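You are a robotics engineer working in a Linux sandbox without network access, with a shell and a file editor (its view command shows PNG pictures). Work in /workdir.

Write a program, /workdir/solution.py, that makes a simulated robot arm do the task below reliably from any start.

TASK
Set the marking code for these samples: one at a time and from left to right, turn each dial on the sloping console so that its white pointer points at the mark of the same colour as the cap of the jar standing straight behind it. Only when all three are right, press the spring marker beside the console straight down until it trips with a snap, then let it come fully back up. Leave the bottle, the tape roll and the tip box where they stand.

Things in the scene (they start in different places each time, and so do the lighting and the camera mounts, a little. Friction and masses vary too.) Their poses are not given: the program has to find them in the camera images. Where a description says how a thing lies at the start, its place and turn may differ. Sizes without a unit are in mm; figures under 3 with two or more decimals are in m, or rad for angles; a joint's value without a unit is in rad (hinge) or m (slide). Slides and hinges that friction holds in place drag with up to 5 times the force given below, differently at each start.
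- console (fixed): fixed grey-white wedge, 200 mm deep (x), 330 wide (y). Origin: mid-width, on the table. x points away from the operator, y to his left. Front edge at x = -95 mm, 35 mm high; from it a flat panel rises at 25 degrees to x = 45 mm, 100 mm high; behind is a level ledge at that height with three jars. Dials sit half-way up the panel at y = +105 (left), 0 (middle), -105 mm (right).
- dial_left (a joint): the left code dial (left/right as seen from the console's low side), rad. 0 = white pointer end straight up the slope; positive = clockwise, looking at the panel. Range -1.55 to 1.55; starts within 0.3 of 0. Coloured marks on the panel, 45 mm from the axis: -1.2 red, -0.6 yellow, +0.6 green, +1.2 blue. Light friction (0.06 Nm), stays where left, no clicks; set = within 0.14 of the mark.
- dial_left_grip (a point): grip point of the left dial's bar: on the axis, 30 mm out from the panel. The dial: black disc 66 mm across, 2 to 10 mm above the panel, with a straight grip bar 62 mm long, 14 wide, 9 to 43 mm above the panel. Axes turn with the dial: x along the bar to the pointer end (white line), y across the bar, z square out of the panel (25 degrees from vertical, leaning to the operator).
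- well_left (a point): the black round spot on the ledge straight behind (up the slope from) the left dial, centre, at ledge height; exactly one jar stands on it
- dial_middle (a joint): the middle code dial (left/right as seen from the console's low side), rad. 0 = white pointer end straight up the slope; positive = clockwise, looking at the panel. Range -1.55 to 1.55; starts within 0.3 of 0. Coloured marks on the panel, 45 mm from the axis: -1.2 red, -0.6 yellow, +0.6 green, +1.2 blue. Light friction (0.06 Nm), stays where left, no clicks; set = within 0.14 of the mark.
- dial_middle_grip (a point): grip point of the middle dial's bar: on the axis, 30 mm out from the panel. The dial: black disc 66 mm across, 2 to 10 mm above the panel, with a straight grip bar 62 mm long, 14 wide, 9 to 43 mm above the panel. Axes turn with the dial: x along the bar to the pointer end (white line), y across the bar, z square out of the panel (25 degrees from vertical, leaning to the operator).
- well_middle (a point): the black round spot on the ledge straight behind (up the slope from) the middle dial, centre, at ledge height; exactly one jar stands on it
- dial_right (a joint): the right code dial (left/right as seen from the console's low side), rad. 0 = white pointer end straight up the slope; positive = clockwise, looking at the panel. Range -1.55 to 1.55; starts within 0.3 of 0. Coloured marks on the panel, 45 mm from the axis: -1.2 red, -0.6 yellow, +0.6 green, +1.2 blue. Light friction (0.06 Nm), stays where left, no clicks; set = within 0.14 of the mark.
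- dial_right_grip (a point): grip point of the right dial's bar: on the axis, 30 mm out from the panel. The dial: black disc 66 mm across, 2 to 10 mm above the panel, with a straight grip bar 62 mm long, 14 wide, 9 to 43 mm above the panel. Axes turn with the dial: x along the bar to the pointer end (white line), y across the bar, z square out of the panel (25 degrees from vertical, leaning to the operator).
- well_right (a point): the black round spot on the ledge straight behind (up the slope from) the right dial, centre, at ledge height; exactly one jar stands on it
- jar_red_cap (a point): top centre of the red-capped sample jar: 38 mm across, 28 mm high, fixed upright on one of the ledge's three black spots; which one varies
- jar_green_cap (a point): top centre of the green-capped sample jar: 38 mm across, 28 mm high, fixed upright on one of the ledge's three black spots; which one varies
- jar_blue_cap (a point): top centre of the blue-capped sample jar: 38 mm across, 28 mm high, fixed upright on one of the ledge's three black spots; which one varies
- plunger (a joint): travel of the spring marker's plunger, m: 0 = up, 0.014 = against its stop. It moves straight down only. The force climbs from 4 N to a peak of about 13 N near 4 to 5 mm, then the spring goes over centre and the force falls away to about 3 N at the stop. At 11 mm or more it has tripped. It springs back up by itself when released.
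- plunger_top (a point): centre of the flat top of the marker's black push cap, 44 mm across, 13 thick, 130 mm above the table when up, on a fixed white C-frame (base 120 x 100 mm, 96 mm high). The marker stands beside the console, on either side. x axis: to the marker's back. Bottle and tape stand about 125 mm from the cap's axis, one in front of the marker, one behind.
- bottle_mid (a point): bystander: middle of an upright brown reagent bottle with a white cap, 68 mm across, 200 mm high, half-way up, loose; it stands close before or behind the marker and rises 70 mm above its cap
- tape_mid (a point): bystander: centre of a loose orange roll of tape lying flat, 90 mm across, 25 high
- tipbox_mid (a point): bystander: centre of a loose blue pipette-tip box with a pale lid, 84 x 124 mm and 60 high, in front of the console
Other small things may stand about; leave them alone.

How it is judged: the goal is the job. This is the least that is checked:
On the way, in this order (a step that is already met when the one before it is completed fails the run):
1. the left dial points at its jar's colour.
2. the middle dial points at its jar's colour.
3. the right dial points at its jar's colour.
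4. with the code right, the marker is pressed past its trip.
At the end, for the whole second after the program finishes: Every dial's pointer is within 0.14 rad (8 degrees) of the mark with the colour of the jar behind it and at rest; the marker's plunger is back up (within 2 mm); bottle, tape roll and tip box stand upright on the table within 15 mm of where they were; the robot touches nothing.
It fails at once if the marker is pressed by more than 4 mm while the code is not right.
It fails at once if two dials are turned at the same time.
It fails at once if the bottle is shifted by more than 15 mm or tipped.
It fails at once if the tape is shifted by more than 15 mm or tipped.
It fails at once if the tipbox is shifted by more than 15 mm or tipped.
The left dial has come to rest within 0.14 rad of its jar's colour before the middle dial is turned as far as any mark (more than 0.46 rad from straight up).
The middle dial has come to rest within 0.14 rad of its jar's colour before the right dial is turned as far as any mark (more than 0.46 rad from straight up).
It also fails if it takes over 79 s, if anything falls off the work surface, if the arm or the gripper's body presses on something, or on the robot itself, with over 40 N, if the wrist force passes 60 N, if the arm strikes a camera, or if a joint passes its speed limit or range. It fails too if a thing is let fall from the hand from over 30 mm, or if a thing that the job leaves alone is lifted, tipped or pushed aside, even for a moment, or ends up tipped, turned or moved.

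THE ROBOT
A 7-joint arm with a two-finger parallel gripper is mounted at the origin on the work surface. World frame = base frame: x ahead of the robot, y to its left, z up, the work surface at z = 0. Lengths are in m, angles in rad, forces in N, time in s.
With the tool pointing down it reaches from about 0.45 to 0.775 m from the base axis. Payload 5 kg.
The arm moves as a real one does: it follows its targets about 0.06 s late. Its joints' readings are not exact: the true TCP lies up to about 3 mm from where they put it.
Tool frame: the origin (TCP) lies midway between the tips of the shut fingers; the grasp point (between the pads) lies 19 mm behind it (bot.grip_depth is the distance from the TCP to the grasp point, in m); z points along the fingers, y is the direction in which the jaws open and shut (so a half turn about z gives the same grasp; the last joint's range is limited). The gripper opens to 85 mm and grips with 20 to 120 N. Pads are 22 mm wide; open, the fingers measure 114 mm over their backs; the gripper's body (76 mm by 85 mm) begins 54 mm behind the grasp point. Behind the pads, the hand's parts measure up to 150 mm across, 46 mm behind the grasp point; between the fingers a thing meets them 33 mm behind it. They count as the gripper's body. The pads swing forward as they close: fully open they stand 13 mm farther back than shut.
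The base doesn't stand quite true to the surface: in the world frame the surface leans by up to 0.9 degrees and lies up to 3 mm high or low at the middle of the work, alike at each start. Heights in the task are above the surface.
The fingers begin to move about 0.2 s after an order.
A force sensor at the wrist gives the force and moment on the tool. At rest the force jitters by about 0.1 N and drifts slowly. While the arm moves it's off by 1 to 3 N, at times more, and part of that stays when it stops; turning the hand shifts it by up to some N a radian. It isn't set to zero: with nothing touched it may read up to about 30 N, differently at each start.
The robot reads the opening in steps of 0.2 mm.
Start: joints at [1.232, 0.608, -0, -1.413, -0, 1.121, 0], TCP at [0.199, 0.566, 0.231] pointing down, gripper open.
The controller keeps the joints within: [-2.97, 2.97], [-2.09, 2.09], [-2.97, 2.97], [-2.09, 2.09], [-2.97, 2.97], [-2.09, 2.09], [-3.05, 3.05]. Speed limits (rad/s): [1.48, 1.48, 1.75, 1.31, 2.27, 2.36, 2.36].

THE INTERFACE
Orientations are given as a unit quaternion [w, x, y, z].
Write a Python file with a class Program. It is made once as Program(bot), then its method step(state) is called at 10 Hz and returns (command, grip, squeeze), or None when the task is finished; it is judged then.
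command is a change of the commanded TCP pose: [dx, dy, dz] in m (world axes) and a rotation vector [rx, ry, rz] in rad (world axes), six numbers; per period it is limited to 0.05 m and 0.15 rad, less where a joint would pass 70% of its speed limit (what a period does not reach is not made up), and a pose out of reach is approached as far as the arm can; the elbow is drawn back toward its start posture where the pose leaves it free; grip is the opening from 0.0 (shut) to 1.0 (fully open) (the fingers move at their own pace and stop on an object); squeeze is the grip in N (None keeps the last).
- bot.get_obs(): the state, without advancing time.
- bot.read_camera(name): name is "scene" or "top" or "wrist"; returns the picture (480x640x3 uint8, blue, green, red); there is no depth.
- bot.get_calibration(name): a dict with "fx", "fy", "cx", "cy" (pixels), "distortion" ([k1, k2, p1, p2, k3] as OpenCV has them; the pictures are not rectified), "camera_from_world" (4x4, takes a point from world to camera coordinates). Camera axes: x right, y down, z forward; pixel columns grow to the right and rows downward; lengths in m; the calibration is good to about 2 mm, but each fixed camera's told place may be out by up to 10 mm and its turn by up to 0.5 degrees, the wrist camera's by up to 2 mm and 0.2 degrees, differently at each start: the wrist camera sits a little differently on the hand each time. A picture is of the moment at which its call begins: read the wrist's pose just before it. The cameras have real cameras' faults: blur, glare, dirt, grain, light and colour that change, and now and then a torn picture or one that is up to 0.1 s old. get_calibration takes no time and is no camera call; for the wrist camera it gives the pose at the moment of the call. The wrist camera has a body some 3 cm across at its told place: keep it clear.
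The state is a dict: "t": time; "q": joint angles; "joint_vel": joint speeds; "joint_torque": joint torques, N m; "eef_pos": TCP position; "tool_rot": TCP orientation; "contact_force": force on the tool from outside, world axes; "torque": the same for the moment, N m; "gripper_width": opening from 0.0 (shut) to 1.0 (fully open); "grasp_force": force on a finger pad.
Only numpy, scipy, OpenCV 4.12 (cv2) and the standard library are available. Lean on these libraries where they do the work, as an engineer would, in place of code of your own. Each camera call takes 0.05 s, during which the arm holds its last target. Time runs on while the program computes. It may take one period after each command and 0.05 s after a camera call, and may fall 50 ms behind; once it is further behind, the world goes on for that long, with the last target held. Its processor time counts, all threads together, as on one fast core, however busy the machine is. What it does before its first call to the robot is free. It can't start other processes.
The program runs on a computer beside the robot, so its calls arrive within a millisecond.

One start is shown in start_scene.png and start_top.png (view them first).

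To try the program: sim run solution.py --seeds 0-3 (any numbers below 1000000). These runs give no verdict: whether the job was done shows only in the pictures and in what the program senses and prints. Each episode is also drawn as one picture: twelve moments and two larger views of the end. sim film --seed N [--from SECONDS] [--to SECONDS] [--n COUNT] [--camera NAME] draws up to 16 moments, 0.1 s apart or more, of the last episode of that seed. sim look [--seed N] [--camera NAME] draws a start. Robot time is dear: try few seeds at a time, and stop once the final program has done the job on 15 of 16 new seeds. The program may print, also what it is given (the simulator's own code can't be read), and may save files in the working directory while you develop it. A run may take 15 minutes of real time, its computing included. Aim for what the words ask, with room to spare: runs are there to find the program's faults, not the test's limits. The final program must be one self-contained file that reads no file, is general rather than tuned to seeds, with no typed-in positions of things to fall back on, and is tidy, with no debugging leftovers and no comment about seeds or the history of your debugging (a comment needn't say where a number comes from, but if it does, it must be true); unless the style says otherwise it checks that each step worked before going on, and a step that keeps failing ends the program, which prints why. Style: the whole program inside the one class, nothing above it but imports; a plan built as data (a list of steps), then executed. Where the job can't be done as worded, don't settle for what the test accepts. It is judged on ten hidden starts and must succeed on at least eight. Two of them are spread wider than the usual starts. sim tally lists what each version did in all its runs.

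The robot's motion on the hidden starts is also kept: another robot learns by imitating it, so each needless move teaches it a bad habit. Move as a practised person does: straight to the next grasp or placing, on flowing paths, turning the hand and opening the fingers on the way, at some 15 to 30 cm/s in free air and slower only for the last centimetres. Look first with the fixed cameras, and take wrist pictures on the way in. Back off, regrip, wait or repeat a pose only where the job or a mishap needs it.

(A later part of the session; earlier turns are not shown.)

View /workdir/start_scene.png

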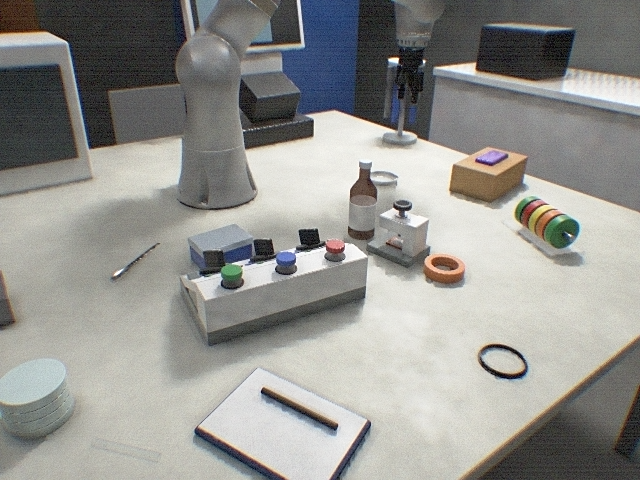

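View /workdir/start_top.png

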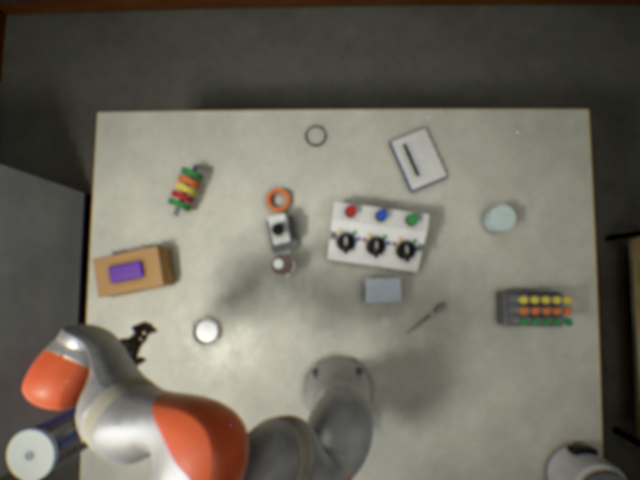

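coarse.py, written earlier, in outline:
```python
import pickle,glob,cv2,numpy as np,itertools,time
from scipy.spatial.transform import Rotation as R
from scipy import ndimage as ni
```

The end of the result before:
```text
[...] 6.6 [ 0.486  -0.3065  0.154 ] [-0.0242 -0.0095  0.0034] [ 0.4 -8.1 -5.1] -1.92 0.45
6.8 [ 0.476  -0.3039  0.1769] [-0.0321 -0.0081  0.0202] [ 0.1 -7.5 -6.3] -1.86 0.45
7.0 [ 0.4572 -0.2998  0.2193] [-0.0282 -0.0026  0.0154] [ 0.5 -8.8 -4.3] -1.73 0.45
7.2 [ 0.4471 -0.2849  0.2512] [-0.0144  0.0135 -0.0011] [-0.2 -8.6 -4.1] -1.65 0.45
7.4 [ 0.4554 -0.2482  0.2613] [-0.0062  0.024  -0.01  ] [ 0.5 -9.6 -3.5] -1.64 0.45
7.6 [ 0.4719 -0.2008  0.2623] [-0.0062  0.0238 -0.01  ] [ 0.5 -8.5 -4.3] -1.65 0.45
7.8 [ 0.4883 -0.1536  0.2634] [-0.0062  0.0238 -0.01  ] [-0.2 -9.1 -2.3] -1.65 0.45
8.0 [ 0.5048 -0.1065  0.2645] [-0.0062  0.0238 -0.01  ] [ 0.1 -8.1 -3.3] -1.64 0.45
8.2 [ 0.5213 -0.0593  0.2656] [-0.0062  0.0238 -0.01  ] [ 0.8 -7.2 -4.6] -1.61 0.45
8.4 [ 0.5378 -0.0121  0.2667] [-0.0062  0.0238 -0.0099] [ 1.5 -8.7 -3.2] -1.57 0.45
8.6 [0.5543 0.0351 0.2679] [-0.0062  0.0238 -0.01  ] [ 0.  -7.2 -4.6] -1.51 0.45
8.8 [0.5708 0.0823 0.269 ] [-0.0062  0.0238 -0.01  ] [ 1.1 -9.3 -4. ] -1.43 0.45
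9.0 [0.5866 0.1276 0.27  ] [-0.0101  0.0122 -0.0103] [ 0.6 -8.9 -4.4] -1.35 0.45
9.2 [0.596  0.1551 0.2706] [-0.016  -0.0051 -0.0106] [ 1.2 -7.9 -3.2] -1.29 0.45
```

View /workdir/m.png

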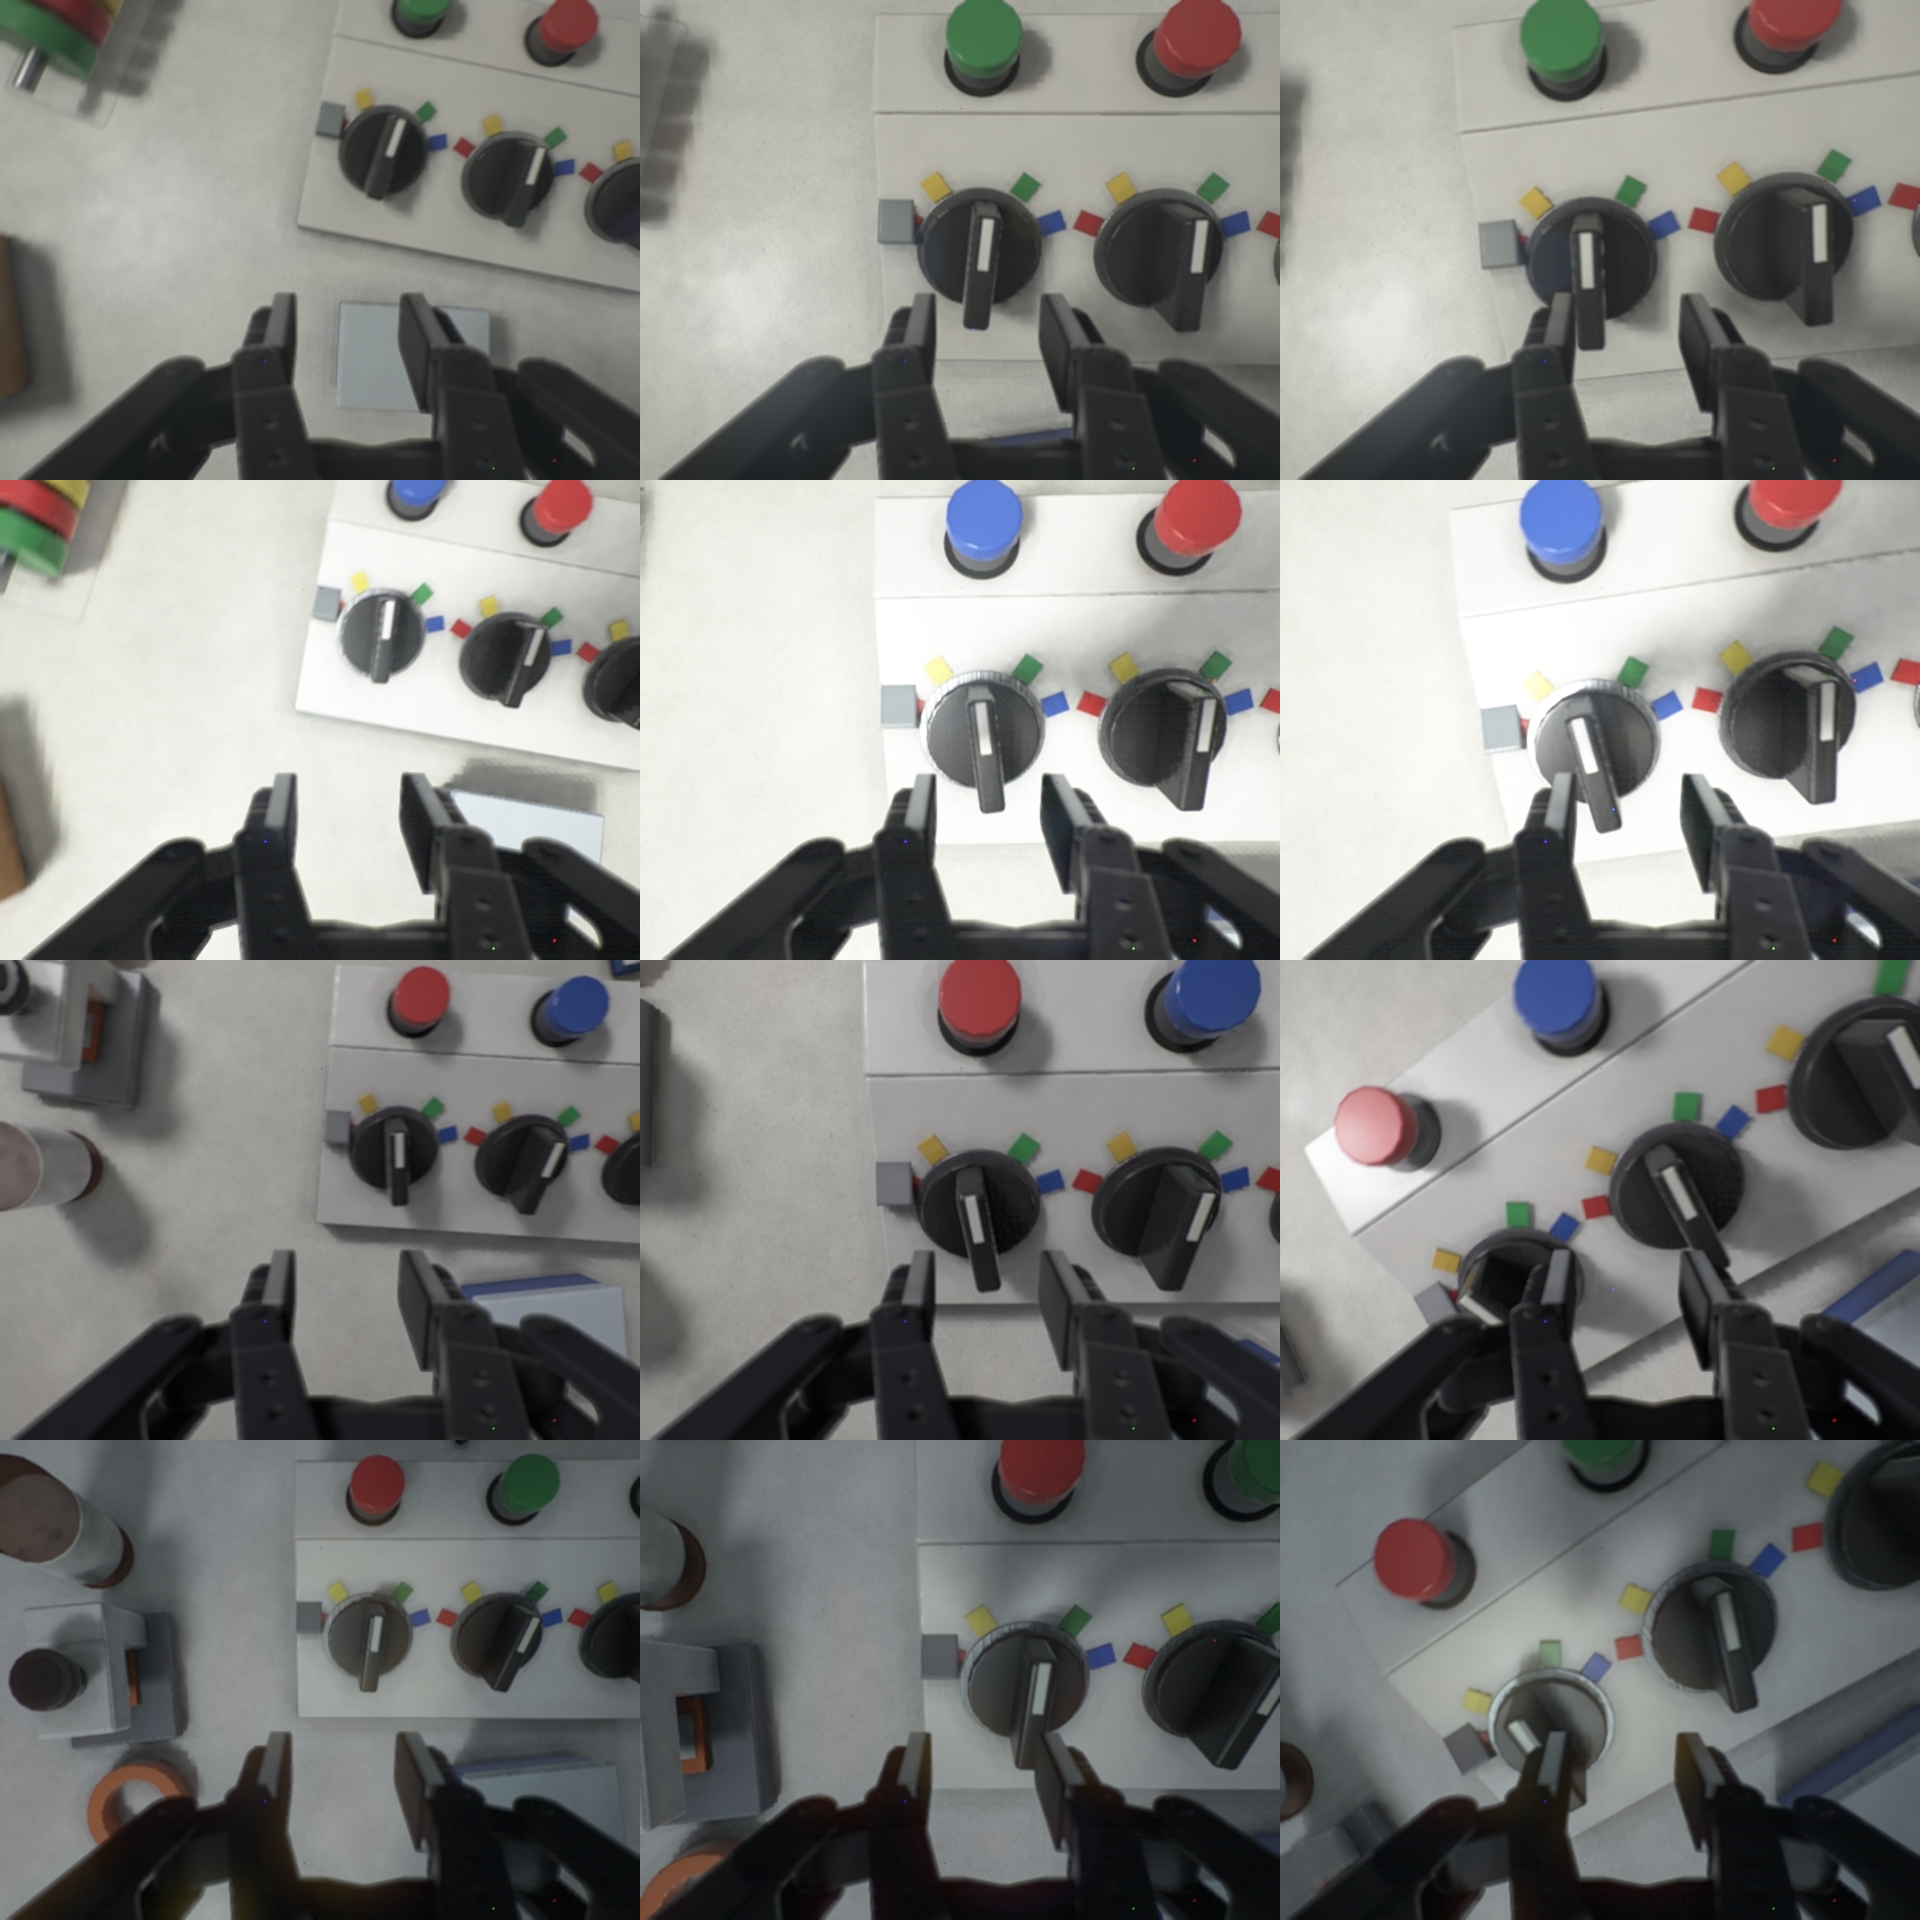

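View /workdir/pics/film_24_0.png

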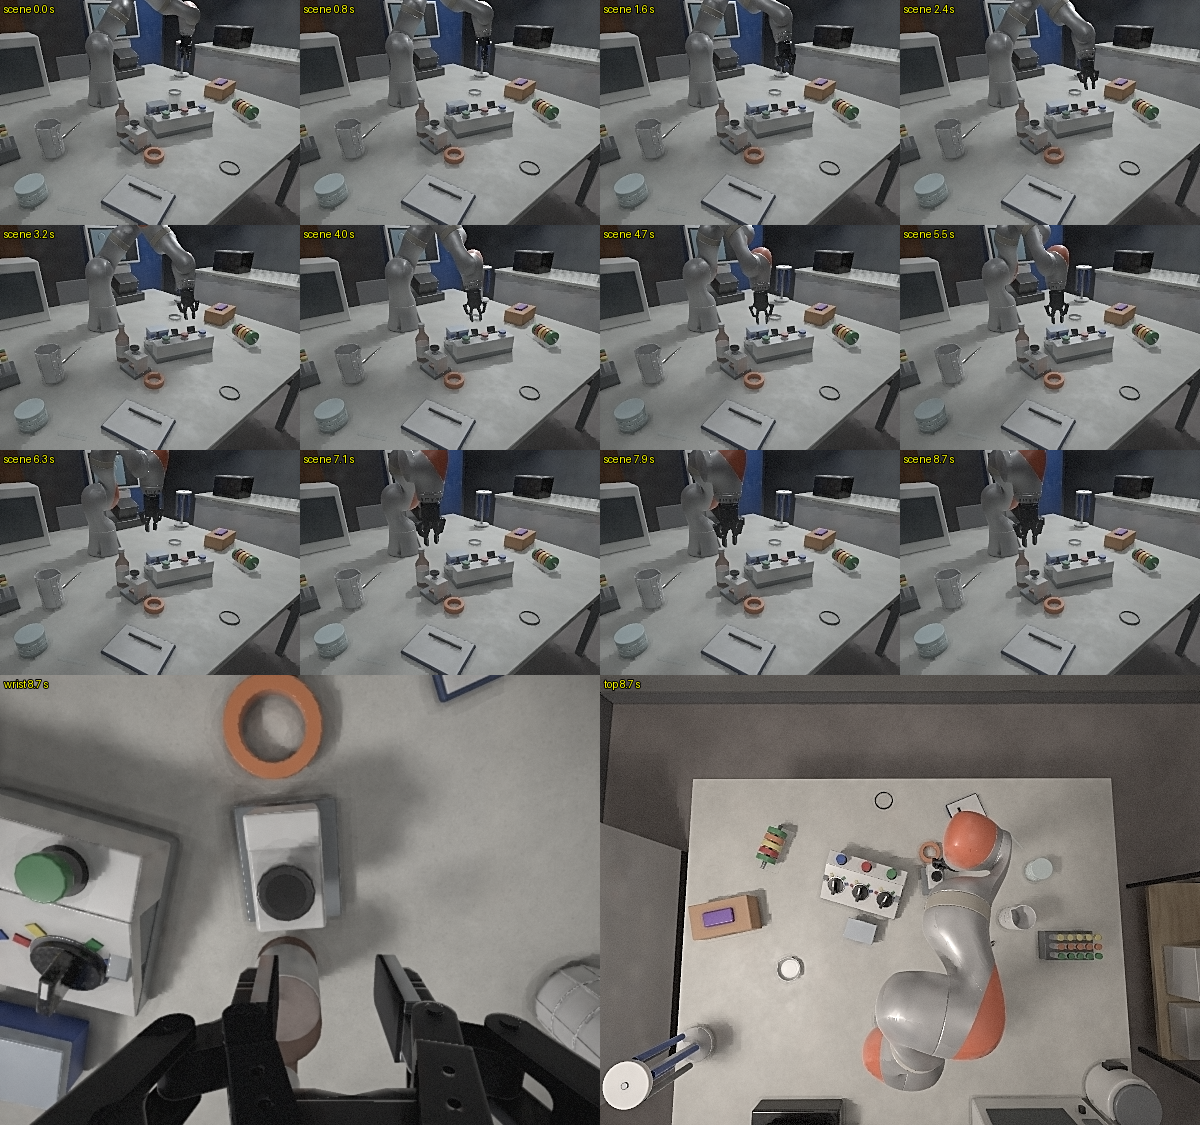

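```bash
cd /workdir; cat > solution.py <<'E'
import itertools

import cv2
import numpy as np
from scipy import ndimage
from scipy.optimize import least_squares
from scipy.spatial.transform import Rotation


class Program:
    """Sets three code dials to the colours of their jars, then trips the marker.

    The fixed cameras give the rough layout and wrist pictures taken on the way in
    refine it. The job is a list of steps; each step is a generator that yields one
    command per period and raises Failure when it cannot be done.
    """

    class Failure(Exception):
        """A step could not be done; the message says why."""

    # Console. Panel coordinates: up the slope, to the left, out of the panel.
    SLOPE = np.radians(25)
    PANEL_CENTRE = np.array([-0.025, 0.0, 0.0675])
    DIAL_Y = {"left": 0.105, "middle": 0.0, "right": -0.105}
    MARK_ANGLE = {"red": -1.2, "yellow": -0.6, "green": 0.6, "blue": 1.2}
    MARK_RADIUS = 0.045
    COVERED_MARKS = {("left", "red"), ("right", "blue")}  # by the blocks at the panel's ends
    BAR_TOP = 0.043
    JAR_X, JAR_TOP = 0.075, 0.128

    # Marker and its neighbours.
    CAP_TOP, CAP_THICKNESS, CAP_RADIUS = 0.130, 0.013, 0.022
    TRIP_TRAVEL, FULL_TRAVEL = 0.011, 0.014
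    NEIGHBOUR_DISTANCE = 0.125
    TAPE_TOP = 0.025
    OVER_BOTTLE = 0.245

    # Arm and hand.
    PERIOD, LAG = 0.1, 0.05
    SHOULDER = np.array([0.0, 0.0, 0.36])
    WRIST_TO_TCP = 0.30
    MIN_WRIST_REACH = 0.428  # shoulder to wrist, with the elbow short of its limit
    STROKE = 0.085
    POINT_DOWN = Rotation.from_euler("x", np.pi)

    # How the job is done.
    FAST, MEDIUM, SLOW = 0.28, 0.16, 0.07
    TURN_RATE, DIAL_RATE = 1.4, 1.1
    BAR_GAP, SQUEEZE = 0.038, 30.0
    PINCH_DEPTH = 0.010  # from the fingertips to the middle of their hold on the bar
    GRIP_HEIGHT, CLEAR_HEIGHT, VIEW_HEIGHT = 0.033, 0.072, 0.088
    ANGLE_TRIM, ANGLE_TOLERANCE = 0.04, 0.10
    BUMP_FORCE, MAX_FORCE = 18.0, 35.0
    ATTEMPTS = 3

    def __init__(self, bot):
        self.bot = bot
        self.state = None
        self.grip = 1.0
        self.position = self.rotation = None  # the commanded TCP pose
        self.last_command = np.zeros(6)
        self.force_zero = np.zeros(3)
        self.console = None  # x, y, z, yaw
        self.console_fixes = []
        self.colours = {}
        self.pointer_fixes = {dial: [] for dial in self.DIAL_Y}
        self.cap = self.bottle = None
        self.cap_fixes = []
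        self.plan = [
            ("find the console and the marker", self.survey, ()),
            ("set the left dial", self.set_dial, ("left", None)),
            ("set the middle dial", self.set_dial, ("middle", "left")),
            ("set the right dial", self.set_dial, ("right", "middle")),
            ("trip the marker", self.trip_marker, ("right",)),
        ]
        self.commands = self.execute()

    def step(self, state):
        self.state = state
        return next(self.commands, None)

    def execute(self):
        self.position, self.rotation = self.tool_pose()
        self.force_zero = self.state["contact_force"].copy()
        for name, action, arguments in self.plan:
            try:
                yield from action(*arguments)
            except self.Failure as reason:
                print(f"Stopped: could not {name}: {reason}")
                return
        print("Done: the code is set and the marker has tripped.")

    # ------------------------------------------------------------------ geometry

    def panel_frame(self, console=None):
        """Origin and orientation of the panel in the world."""
        console = self.console if console is None else console
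        heading = Rotation.from_euler("z", console[3])
        return (console[:3] + heading.apply(self.PANEL_CENTRE),
                heading * Rotation.from_euler("y", -self.SLOPE))

    def on_panel(self, points, console=None):
        origin, panel = self.panel_frame(console)
        return origin + np.asarray(points) @ panel.as_matrix().T

    # -------------------------------------------------------------------- vision

    def picture(self, camera):
        calibration = self.bot.get_calibration(camera)
        return self.bot.read_camera(camera), calibration

    @staticmethod
    def project(calibration, points):
        """Pixels of world points. The lenses are modelled with their radial terms."""
        pose = calibration["camera_from_world"]
        local = points @ pose[:3, :3].T + pose[:3, 3]
        ray = local[..., :2] / np.maximum(local[..., 2:], 1e-3)
        r2 = ray[..., :1] ** 2 + ray[..., 1:] ** 2
        k1, k2, _, _, k3 = calibration["distortion"]
        ray = ray * (1 + r2 * (k1 + r2 * (k2 + r2 * k3)))
        return ray * [calibration["fx"], calibration["fy"]] + [calibration["cx"], calibration["cy"]]

    def sample(self, picture, points):
        """Log colours of a picture at a 2-d array of world points, and which are in view."""
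        image, calibration = picture
        pixels = self.project(calibration, points).astype(np.float32)
        colours = cv2.remap(image, pixels, None, cv2.INTER_LINEAR, borderMode=cv2.BORDER_REPLICATE)
        u, v = pixels[..., 0], pixels[..., 1]
        seen = (u >= 0) & (u < image.shape[1]) & (v >= 0) & (v < image.shape[0])
        return np.log(colours.astype(np.float32) + 12), seen

    @staticmethod
    def grid(centre, half_x, half_y, pitch):
        """Points on a rectangle of constant z."""
        x, y = np.meshgrid(np.arange(-half_x, half_x, pitch), np.arange(-half_y, half_y, pitch),
                           indexing="ij")
        return np.dstack([x, y, np.zeros_like(x)]) + centre

    @staticmethod
    def hues(log_colours):
        """How strongly each pixel shows each colour, whatever the light's tint."""
        tint = np.median((log_colours - log_colours[..., 1:2])[::4, ::4], axis=(0, 1))
        b, g, r = cv2.split(log_colours - tint)
        return {"red": r - np.maximum(g, b), "green": g - np.maximum(r, b),
                "blue": b - np.maximum(r, g), "yellow": np.minimum(r, g) - b}

    @staticmethod
    def around(values, radius):
        """For each cell of a map, its values at 16 places on a circle round that cell."""
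        return np.array([
            cv2.warpAffine(values, np.float32([[1, 0, radius * np.cos(a)], [0, 1, radius * np.sin(a)]]),
                           values.shape[::-1], borderMode=cv2.BORDER_REPLICATE)
            for a in np.linspace(0, 2 * np.pi, 16, endpoint=False)])

    @staticmethod
    def peak(score):
        return np.unravel_index(np.argmax(score), score.shape)

    def find_console(self, picture):
        """Console pose and jar colours from the row of three caps, or None."""
        points = self.grid([0.65, 0.0, self.JAR_TOP], 0.3, 0.6, 0.004)
        hues = self.hues(self.sample(picture, points)[0])
        candidates = []
        for colour in ("red", "green", "blue"):
            spots = cv2.GaussianBlur(hues[colour], (0, 0), 2) - cv2.GaussianBlur(hues[colour], (0, 0), 7)
            peaks = (spots == ndimage.maximum_filter(spots, 9)) & (spots > 0.03)
            found = [(s, p[:2], colour) for s, p in zip(spots[peaks], points[peaks])]
            candidates.append(sorted(found, key=lambda jar: -jar[0])[:7])
        best, best_score = None, 0.0
        for jars in itertools.product(*candidates):
            strengths, places, colours = zip(*sorted(jars, key=lambda jar: -jar[1][1]))
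            left = places[0] - places[2]
            left = left / (np.hypot(*left) + 1e-9)
            centre = sum(places) / 3
            misfit = np.abs(places - centre - np.outer(list(self.DIAL_Y.values()), left)).max()
            score = min(strengths) * (1 - misfit / 0.012)
            if score > best_score and left[1] > 0.5:
                ahead = np.array([left[1], -left[0]])
                pose = np.r_[centre - self.JAR_X * ahead, 0.0, np.arctan2(ahead[1], ahead[0])]
                best, best_score = (pose, dict(zip(self.DIAL_Y, colours))), score
        return best

    def find_marker(self, picture):
        """Places of the marker's cap and of the bottle, or None.

        The orange tape is found first; the cap is the dark disc next to it that has the
        brown bottle on its other side.
        """
        pitch = 0.004
        heading = Rotation.from_euler("z", self.console[3])
        local = self.grid([0.0, 0.0, 0.0], 0.4, 0.68, pitch)
        floor = local @ heading.as_matrix().T + self.console[:3]
        beside = np.abs(local[..., 1]) > 0.19

        hues = self.hues(self.sample(picture, floor + [0, 0, self.TAPE_TOP])[0])
        orange = cv2.GaussianBlur(np.minimum(hues["red"], 2 * hues["yellow"] + 0.2), (0, 0), 1)
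        ring = np.sort(self.around(orange, 0.037 / pitch), axis=0)[2:10].mean(axis=0)
        ring = (ring - np.maximum(orange, self.around(orange, 0.062 / pitch).mean(axis=0))) * beside
        tape_cell = self.peak(ring)
        if ring[tape_cell] < 0.06:
            return None

        cells = tuple(slice(max(i - 75, 0), i + 75) for i in tape_cell)
        points = floor[cells] + [0, 0, self.CAP_TOP]
        colours = self.sample(picture, points)[0]
        grey = cv2.GaussianBlur(colours.mean(axis=2), (0, 0), 1)
        inside = np.maximum(self.around(grey, 0.012 / pitch), grey)
        dark = np.tanh(3 * (self.around(grey, 0.029 / pitch) - inside)).mean(axis=0)
        brown = cv2.GaussianBlur(self.hues(colours)["red"], (0, 0), 4)
        brown = np.tanh(8 * (brown - self.around(brown, 0.06 / pitch).mean(axis=0)))
        index = np.indices(grey.shape, np.float32)
        from_tape = index - np.reshape([i - s.start for i, s in zip(tape_cell, cells)], (2, 1, 1))
        distance = np.hypot(*from_tape) * pitch + 1e-6
        opposite = index + from_tape * self.NEIGHBOUR_DISTANCE / distance
        bottle = ndimage.map_coordinates(ndimage.maximum_filter(brown, 7), opposite, order=1)
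        score = dark + bottle - ((distance - self.NEIGHBOUR_DISTANCE) / 0.04) ** 2
        cell = self.peak(score * beside[cells])
        self.dbg = (ring[tape_cell], dark[cell], bottle[cell], distance[cell], floor[tape_cell])
        if score[cell] < 0.5:
            return None
        near = np.hypot(*(index - opposite[:, cell[0], cell[1], None, None])) < 0.04 / pitch
        return points[cell], points[self.peak(brown * near)]

    def find_marks(self, picture):
        """The coloured marks in a wrist picture: panel coordinates and pixels."""
        pitch = 0.0015
        local = self.grid([0.025, 0.0, 0.0], 0.06, 0.2, pitch)
        colours, seen = self.sample(picture, self.on_panel(local))
        hues = self.hues(cv2.GaussianBlur(colours, (0, 0), 0.7))
        hues["red"] = hues["red"] - np.maximum(hues["yellow"], 0)
        inner = ndimage.binary_erosion(seen, iterations=2)
        pairs = []
        for colour, angle in self.MARK_ANGLE.items():
            hue = hues[colour] * seen
            strongest = cv2.dilate(hue, np.ones((11, 11), np.uint8))
            mask = (hue > 0.5 * strongest) & (strongest > 0.12)
            count, labels, stats, centres = cv2.connectedComponentsWithStats(mask.astype(np.uint8))
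            areas = stats[:, cv2.CC_STAT_AREA] * pitch ** 2
            cut = set(labels[~inner])
            blobs = [local[0, 0] + pitch * np.r_[centres[i, ::-1], 0] for i in range(1, count)
                     if 70e-6 < areas[i] < 260e-6 and i not in cut]
            for dial, y in self.DIAL_Y.items():
                if (dial, colour) not in self.COVERED_MARKS:
                    mark = np.array([0, y, 0]) + self.MARK_RADIUS * np.array([np.cos(angle), -np.sin(angle), 0])
                    pairs += [(mark, blob) for blob in blobs if np.linalg.norm(blob - mark) < 0.05]
        if not pairs:
            return np.zeros((0, 3)), np.zeros((0, 2))
        marks, blobs = np.array(pairs).transpose(1, 0, 2)
        shifts = blobs - marks
        agree = np.linalg.norm(shifts[:, None] - shifts, axis=2) < 0.012
        keep = agree[np.argmax(agree.sum(axis=1))]
        return marks[keep], self.project(picture[1], self.on_panel(blobs[keep]))

    def fit_console(self, picture):
        """The console pose that explains the marks in one wrist picture, or None."""
        marks, pixels = self.find_marks(picture)
        if len(marks) < 4:
            return None

        def residuals(pose):
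            errors = self.project(picture[1], self.on_panel(marks, pose)) - pixels
            return np.r_[errors.ravel(), (pose - self.console) / [0.05, 0.05, 0.02, 0.1]]

        fit = least_squares(residuals, self.console, loss="soft_l1", x_scale=0.01, max_nfev=12)
        errors = np.linalg.norm(fit.fun[:-4].reshape(-1, 2), axis=1)
        self.dbg = errors
        return fit.x if np.sum(errors < 3) >= max(4, 0.7 * len(marks)) else None

    def read_pointer(self, picture, console, dial):
        """A dial's angle from the white line on its bar, or None if it does not show."""
        def line_contrast(angles, offsets):
            angle, offset, across, along = np.meshgrid(
                angles, offsets, [-0.0047, -0.0015, 0.0015, 0.0047], np.linspace(0.005, 0.025, 9),
                indexing="ij")
            across = across + offset
            local = np.stack([along * np.cos(angle) + across * np.sin(angle),
                              across * np.cos(angle) - along * np.sin(angle) + self.DIAL_Y[dial],
                              np.full(angle.shape, self.BAR_TOP)], axis=-1)
            colours, seen = self.sample(picture, self.on_panel(local.reshape(len(angles), -1, 3), console))
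            grey = colours.mean(axis=2).reshape(angle.shape)
            contrast = np.minimum(grey[:, :, 1] - grey[:, :, 0], grey[:, :, 2] - grey[:, :, 3])
            return contrast * seen.reshape(angle.shape).all(axis=2)

        angles, offsets = np.arange(-1.6, 1.61, 0.08), np.arange(-0.003, 0.0031, 0.001)
        i, j = self.peak(np.sort(line_contrast(angles, offsets), axis=2)[..., :6].mean(axis=2))
        angles = angles[i] + np.arange(-0.16, 0.161, 0.01)
        offsets = offsets[j] + np.arange(-0.003, 0.0031, 0.0003)
        contrast = line_contrast(angles, offsets)
        score = contrast.mean(axis=2)
        best = self.peak(score)
        self.dbg = (score[best], contrast[best].min(), offsets[best[1]])
        if score[best] < 0.15 or contrast[best].min() < 0.3 * score[best]:
            return None
        weights = np.maximum(score.max(axis=1) - 0.9 * score[best], 0)
        return float(np.average(angles, weights=weights))
E
cat > t1.py <<'E'
from coarse import *
from solution import Program
P=Program(None)
ims=[]
for k,d in enumerate(D):
  for cam in ('top','scene'):
    pic=(d[cam][0][0],d[cam][1]);t=time.process_time()
    r=P.find_console(pic);t1=time.process_time()
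    if r is None: print(k,cam,'none');continue
    P.console=r[0];m=P.find_marker(pic);t2=time.process_time()
    s=''
    if m:
        g=P.on_panel([[0,.105,.03],[0,-.105,.03]]);s=(m[0][:2],m[1][:2],np.linalg.norm(g[:,:2]-m[1][:2],axis=1).min().round(3))
    print(k,cam[:3],r[0],''.join(c[0] for c in r[1].values()),np.array(P.dbg[:4]),*s,'%.2f %.2f'%(t1-t,t2-t1))
    if cam=='top' and m:
        im=cv2.resize(pic[0],None,fx=1.5,fy=1.5)
        for p in (*m,P.dbg[4]+[0,0,.025],*g): cv2.circle(im,tuple((proj(pic[1],p)*1.5).astype(int)),2,(0,255,255),-1)
        ims.append(im[195:510,255:735])
while len(ims)%4: ims.append(ims[0]*0)
cv2.imwrite('m.png',np.vstack([np.hstack(ims[i:i+4]) for i in range(0,len(ims),4)]))
E
cat > t2.py <<'E'
from coarse import *
from solution import Program
for f in sorted(glob.glob('data/fly_*')):
    top,c,yaw,pics,log=pickle.load(open(f,'rb'));P=Program(None)
    P.console=P.find_console(top)[0];print(P.console)
    for im,cal,o in pics:
        t=time.process_time();P.dbg=[];r=P.fit_console((im,cal));e=P.dbg;t1=time.process_time()
        if r is None: print('  none',e);continue
        P.console=r;s=''
        for d in P.DIAL_Y:
            a=P.read_pointer((im,cal),r,d);s+=' | %6s %.2f %.2f %4.1f'%('-' if a is None else '%.3f'%a,P.dbg[0],P.dbg[1],P.dbg[2]*1e3)
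        print('  ',(r*[1e3,1e3,1e3,1e3]).round(1),len(e),'%.1f'%e.max(),s,'%.3f %.3f'%(t1-t,time.process_time()-t1))
E
export OMP_NUM_THREADS=1; python3 t1.py; python3 t2.py
```

View /workdir/m.png

```text
Traceback (most recent call last):
  File "/workdir/t1.py", line 3, in <module>
    P=Program(None)
  File "/workdir/solution.py", line 70, in __init__
    ("find the console and the marker", self.survey, ()),
                                        ^^^^^^^^^^^
AttributeError: 'Program' object has no attribute 'survey'
Traceback (most recent call last):
  File "/workdir/t2.py", line 4, in <module>
    top,c,yaw,pics,log=pickle.load(open(f,'rb'));P=Program(None)
                                                   ~~~~~~~^^^^^^
  File "/workdir/solution.py", line 70, in __init__
    ("find the console and the marker", self.survey, ()),
                                        ^^^^^^^^^^^
AttributeError: 'Program' object has no attribute 'survey'
```

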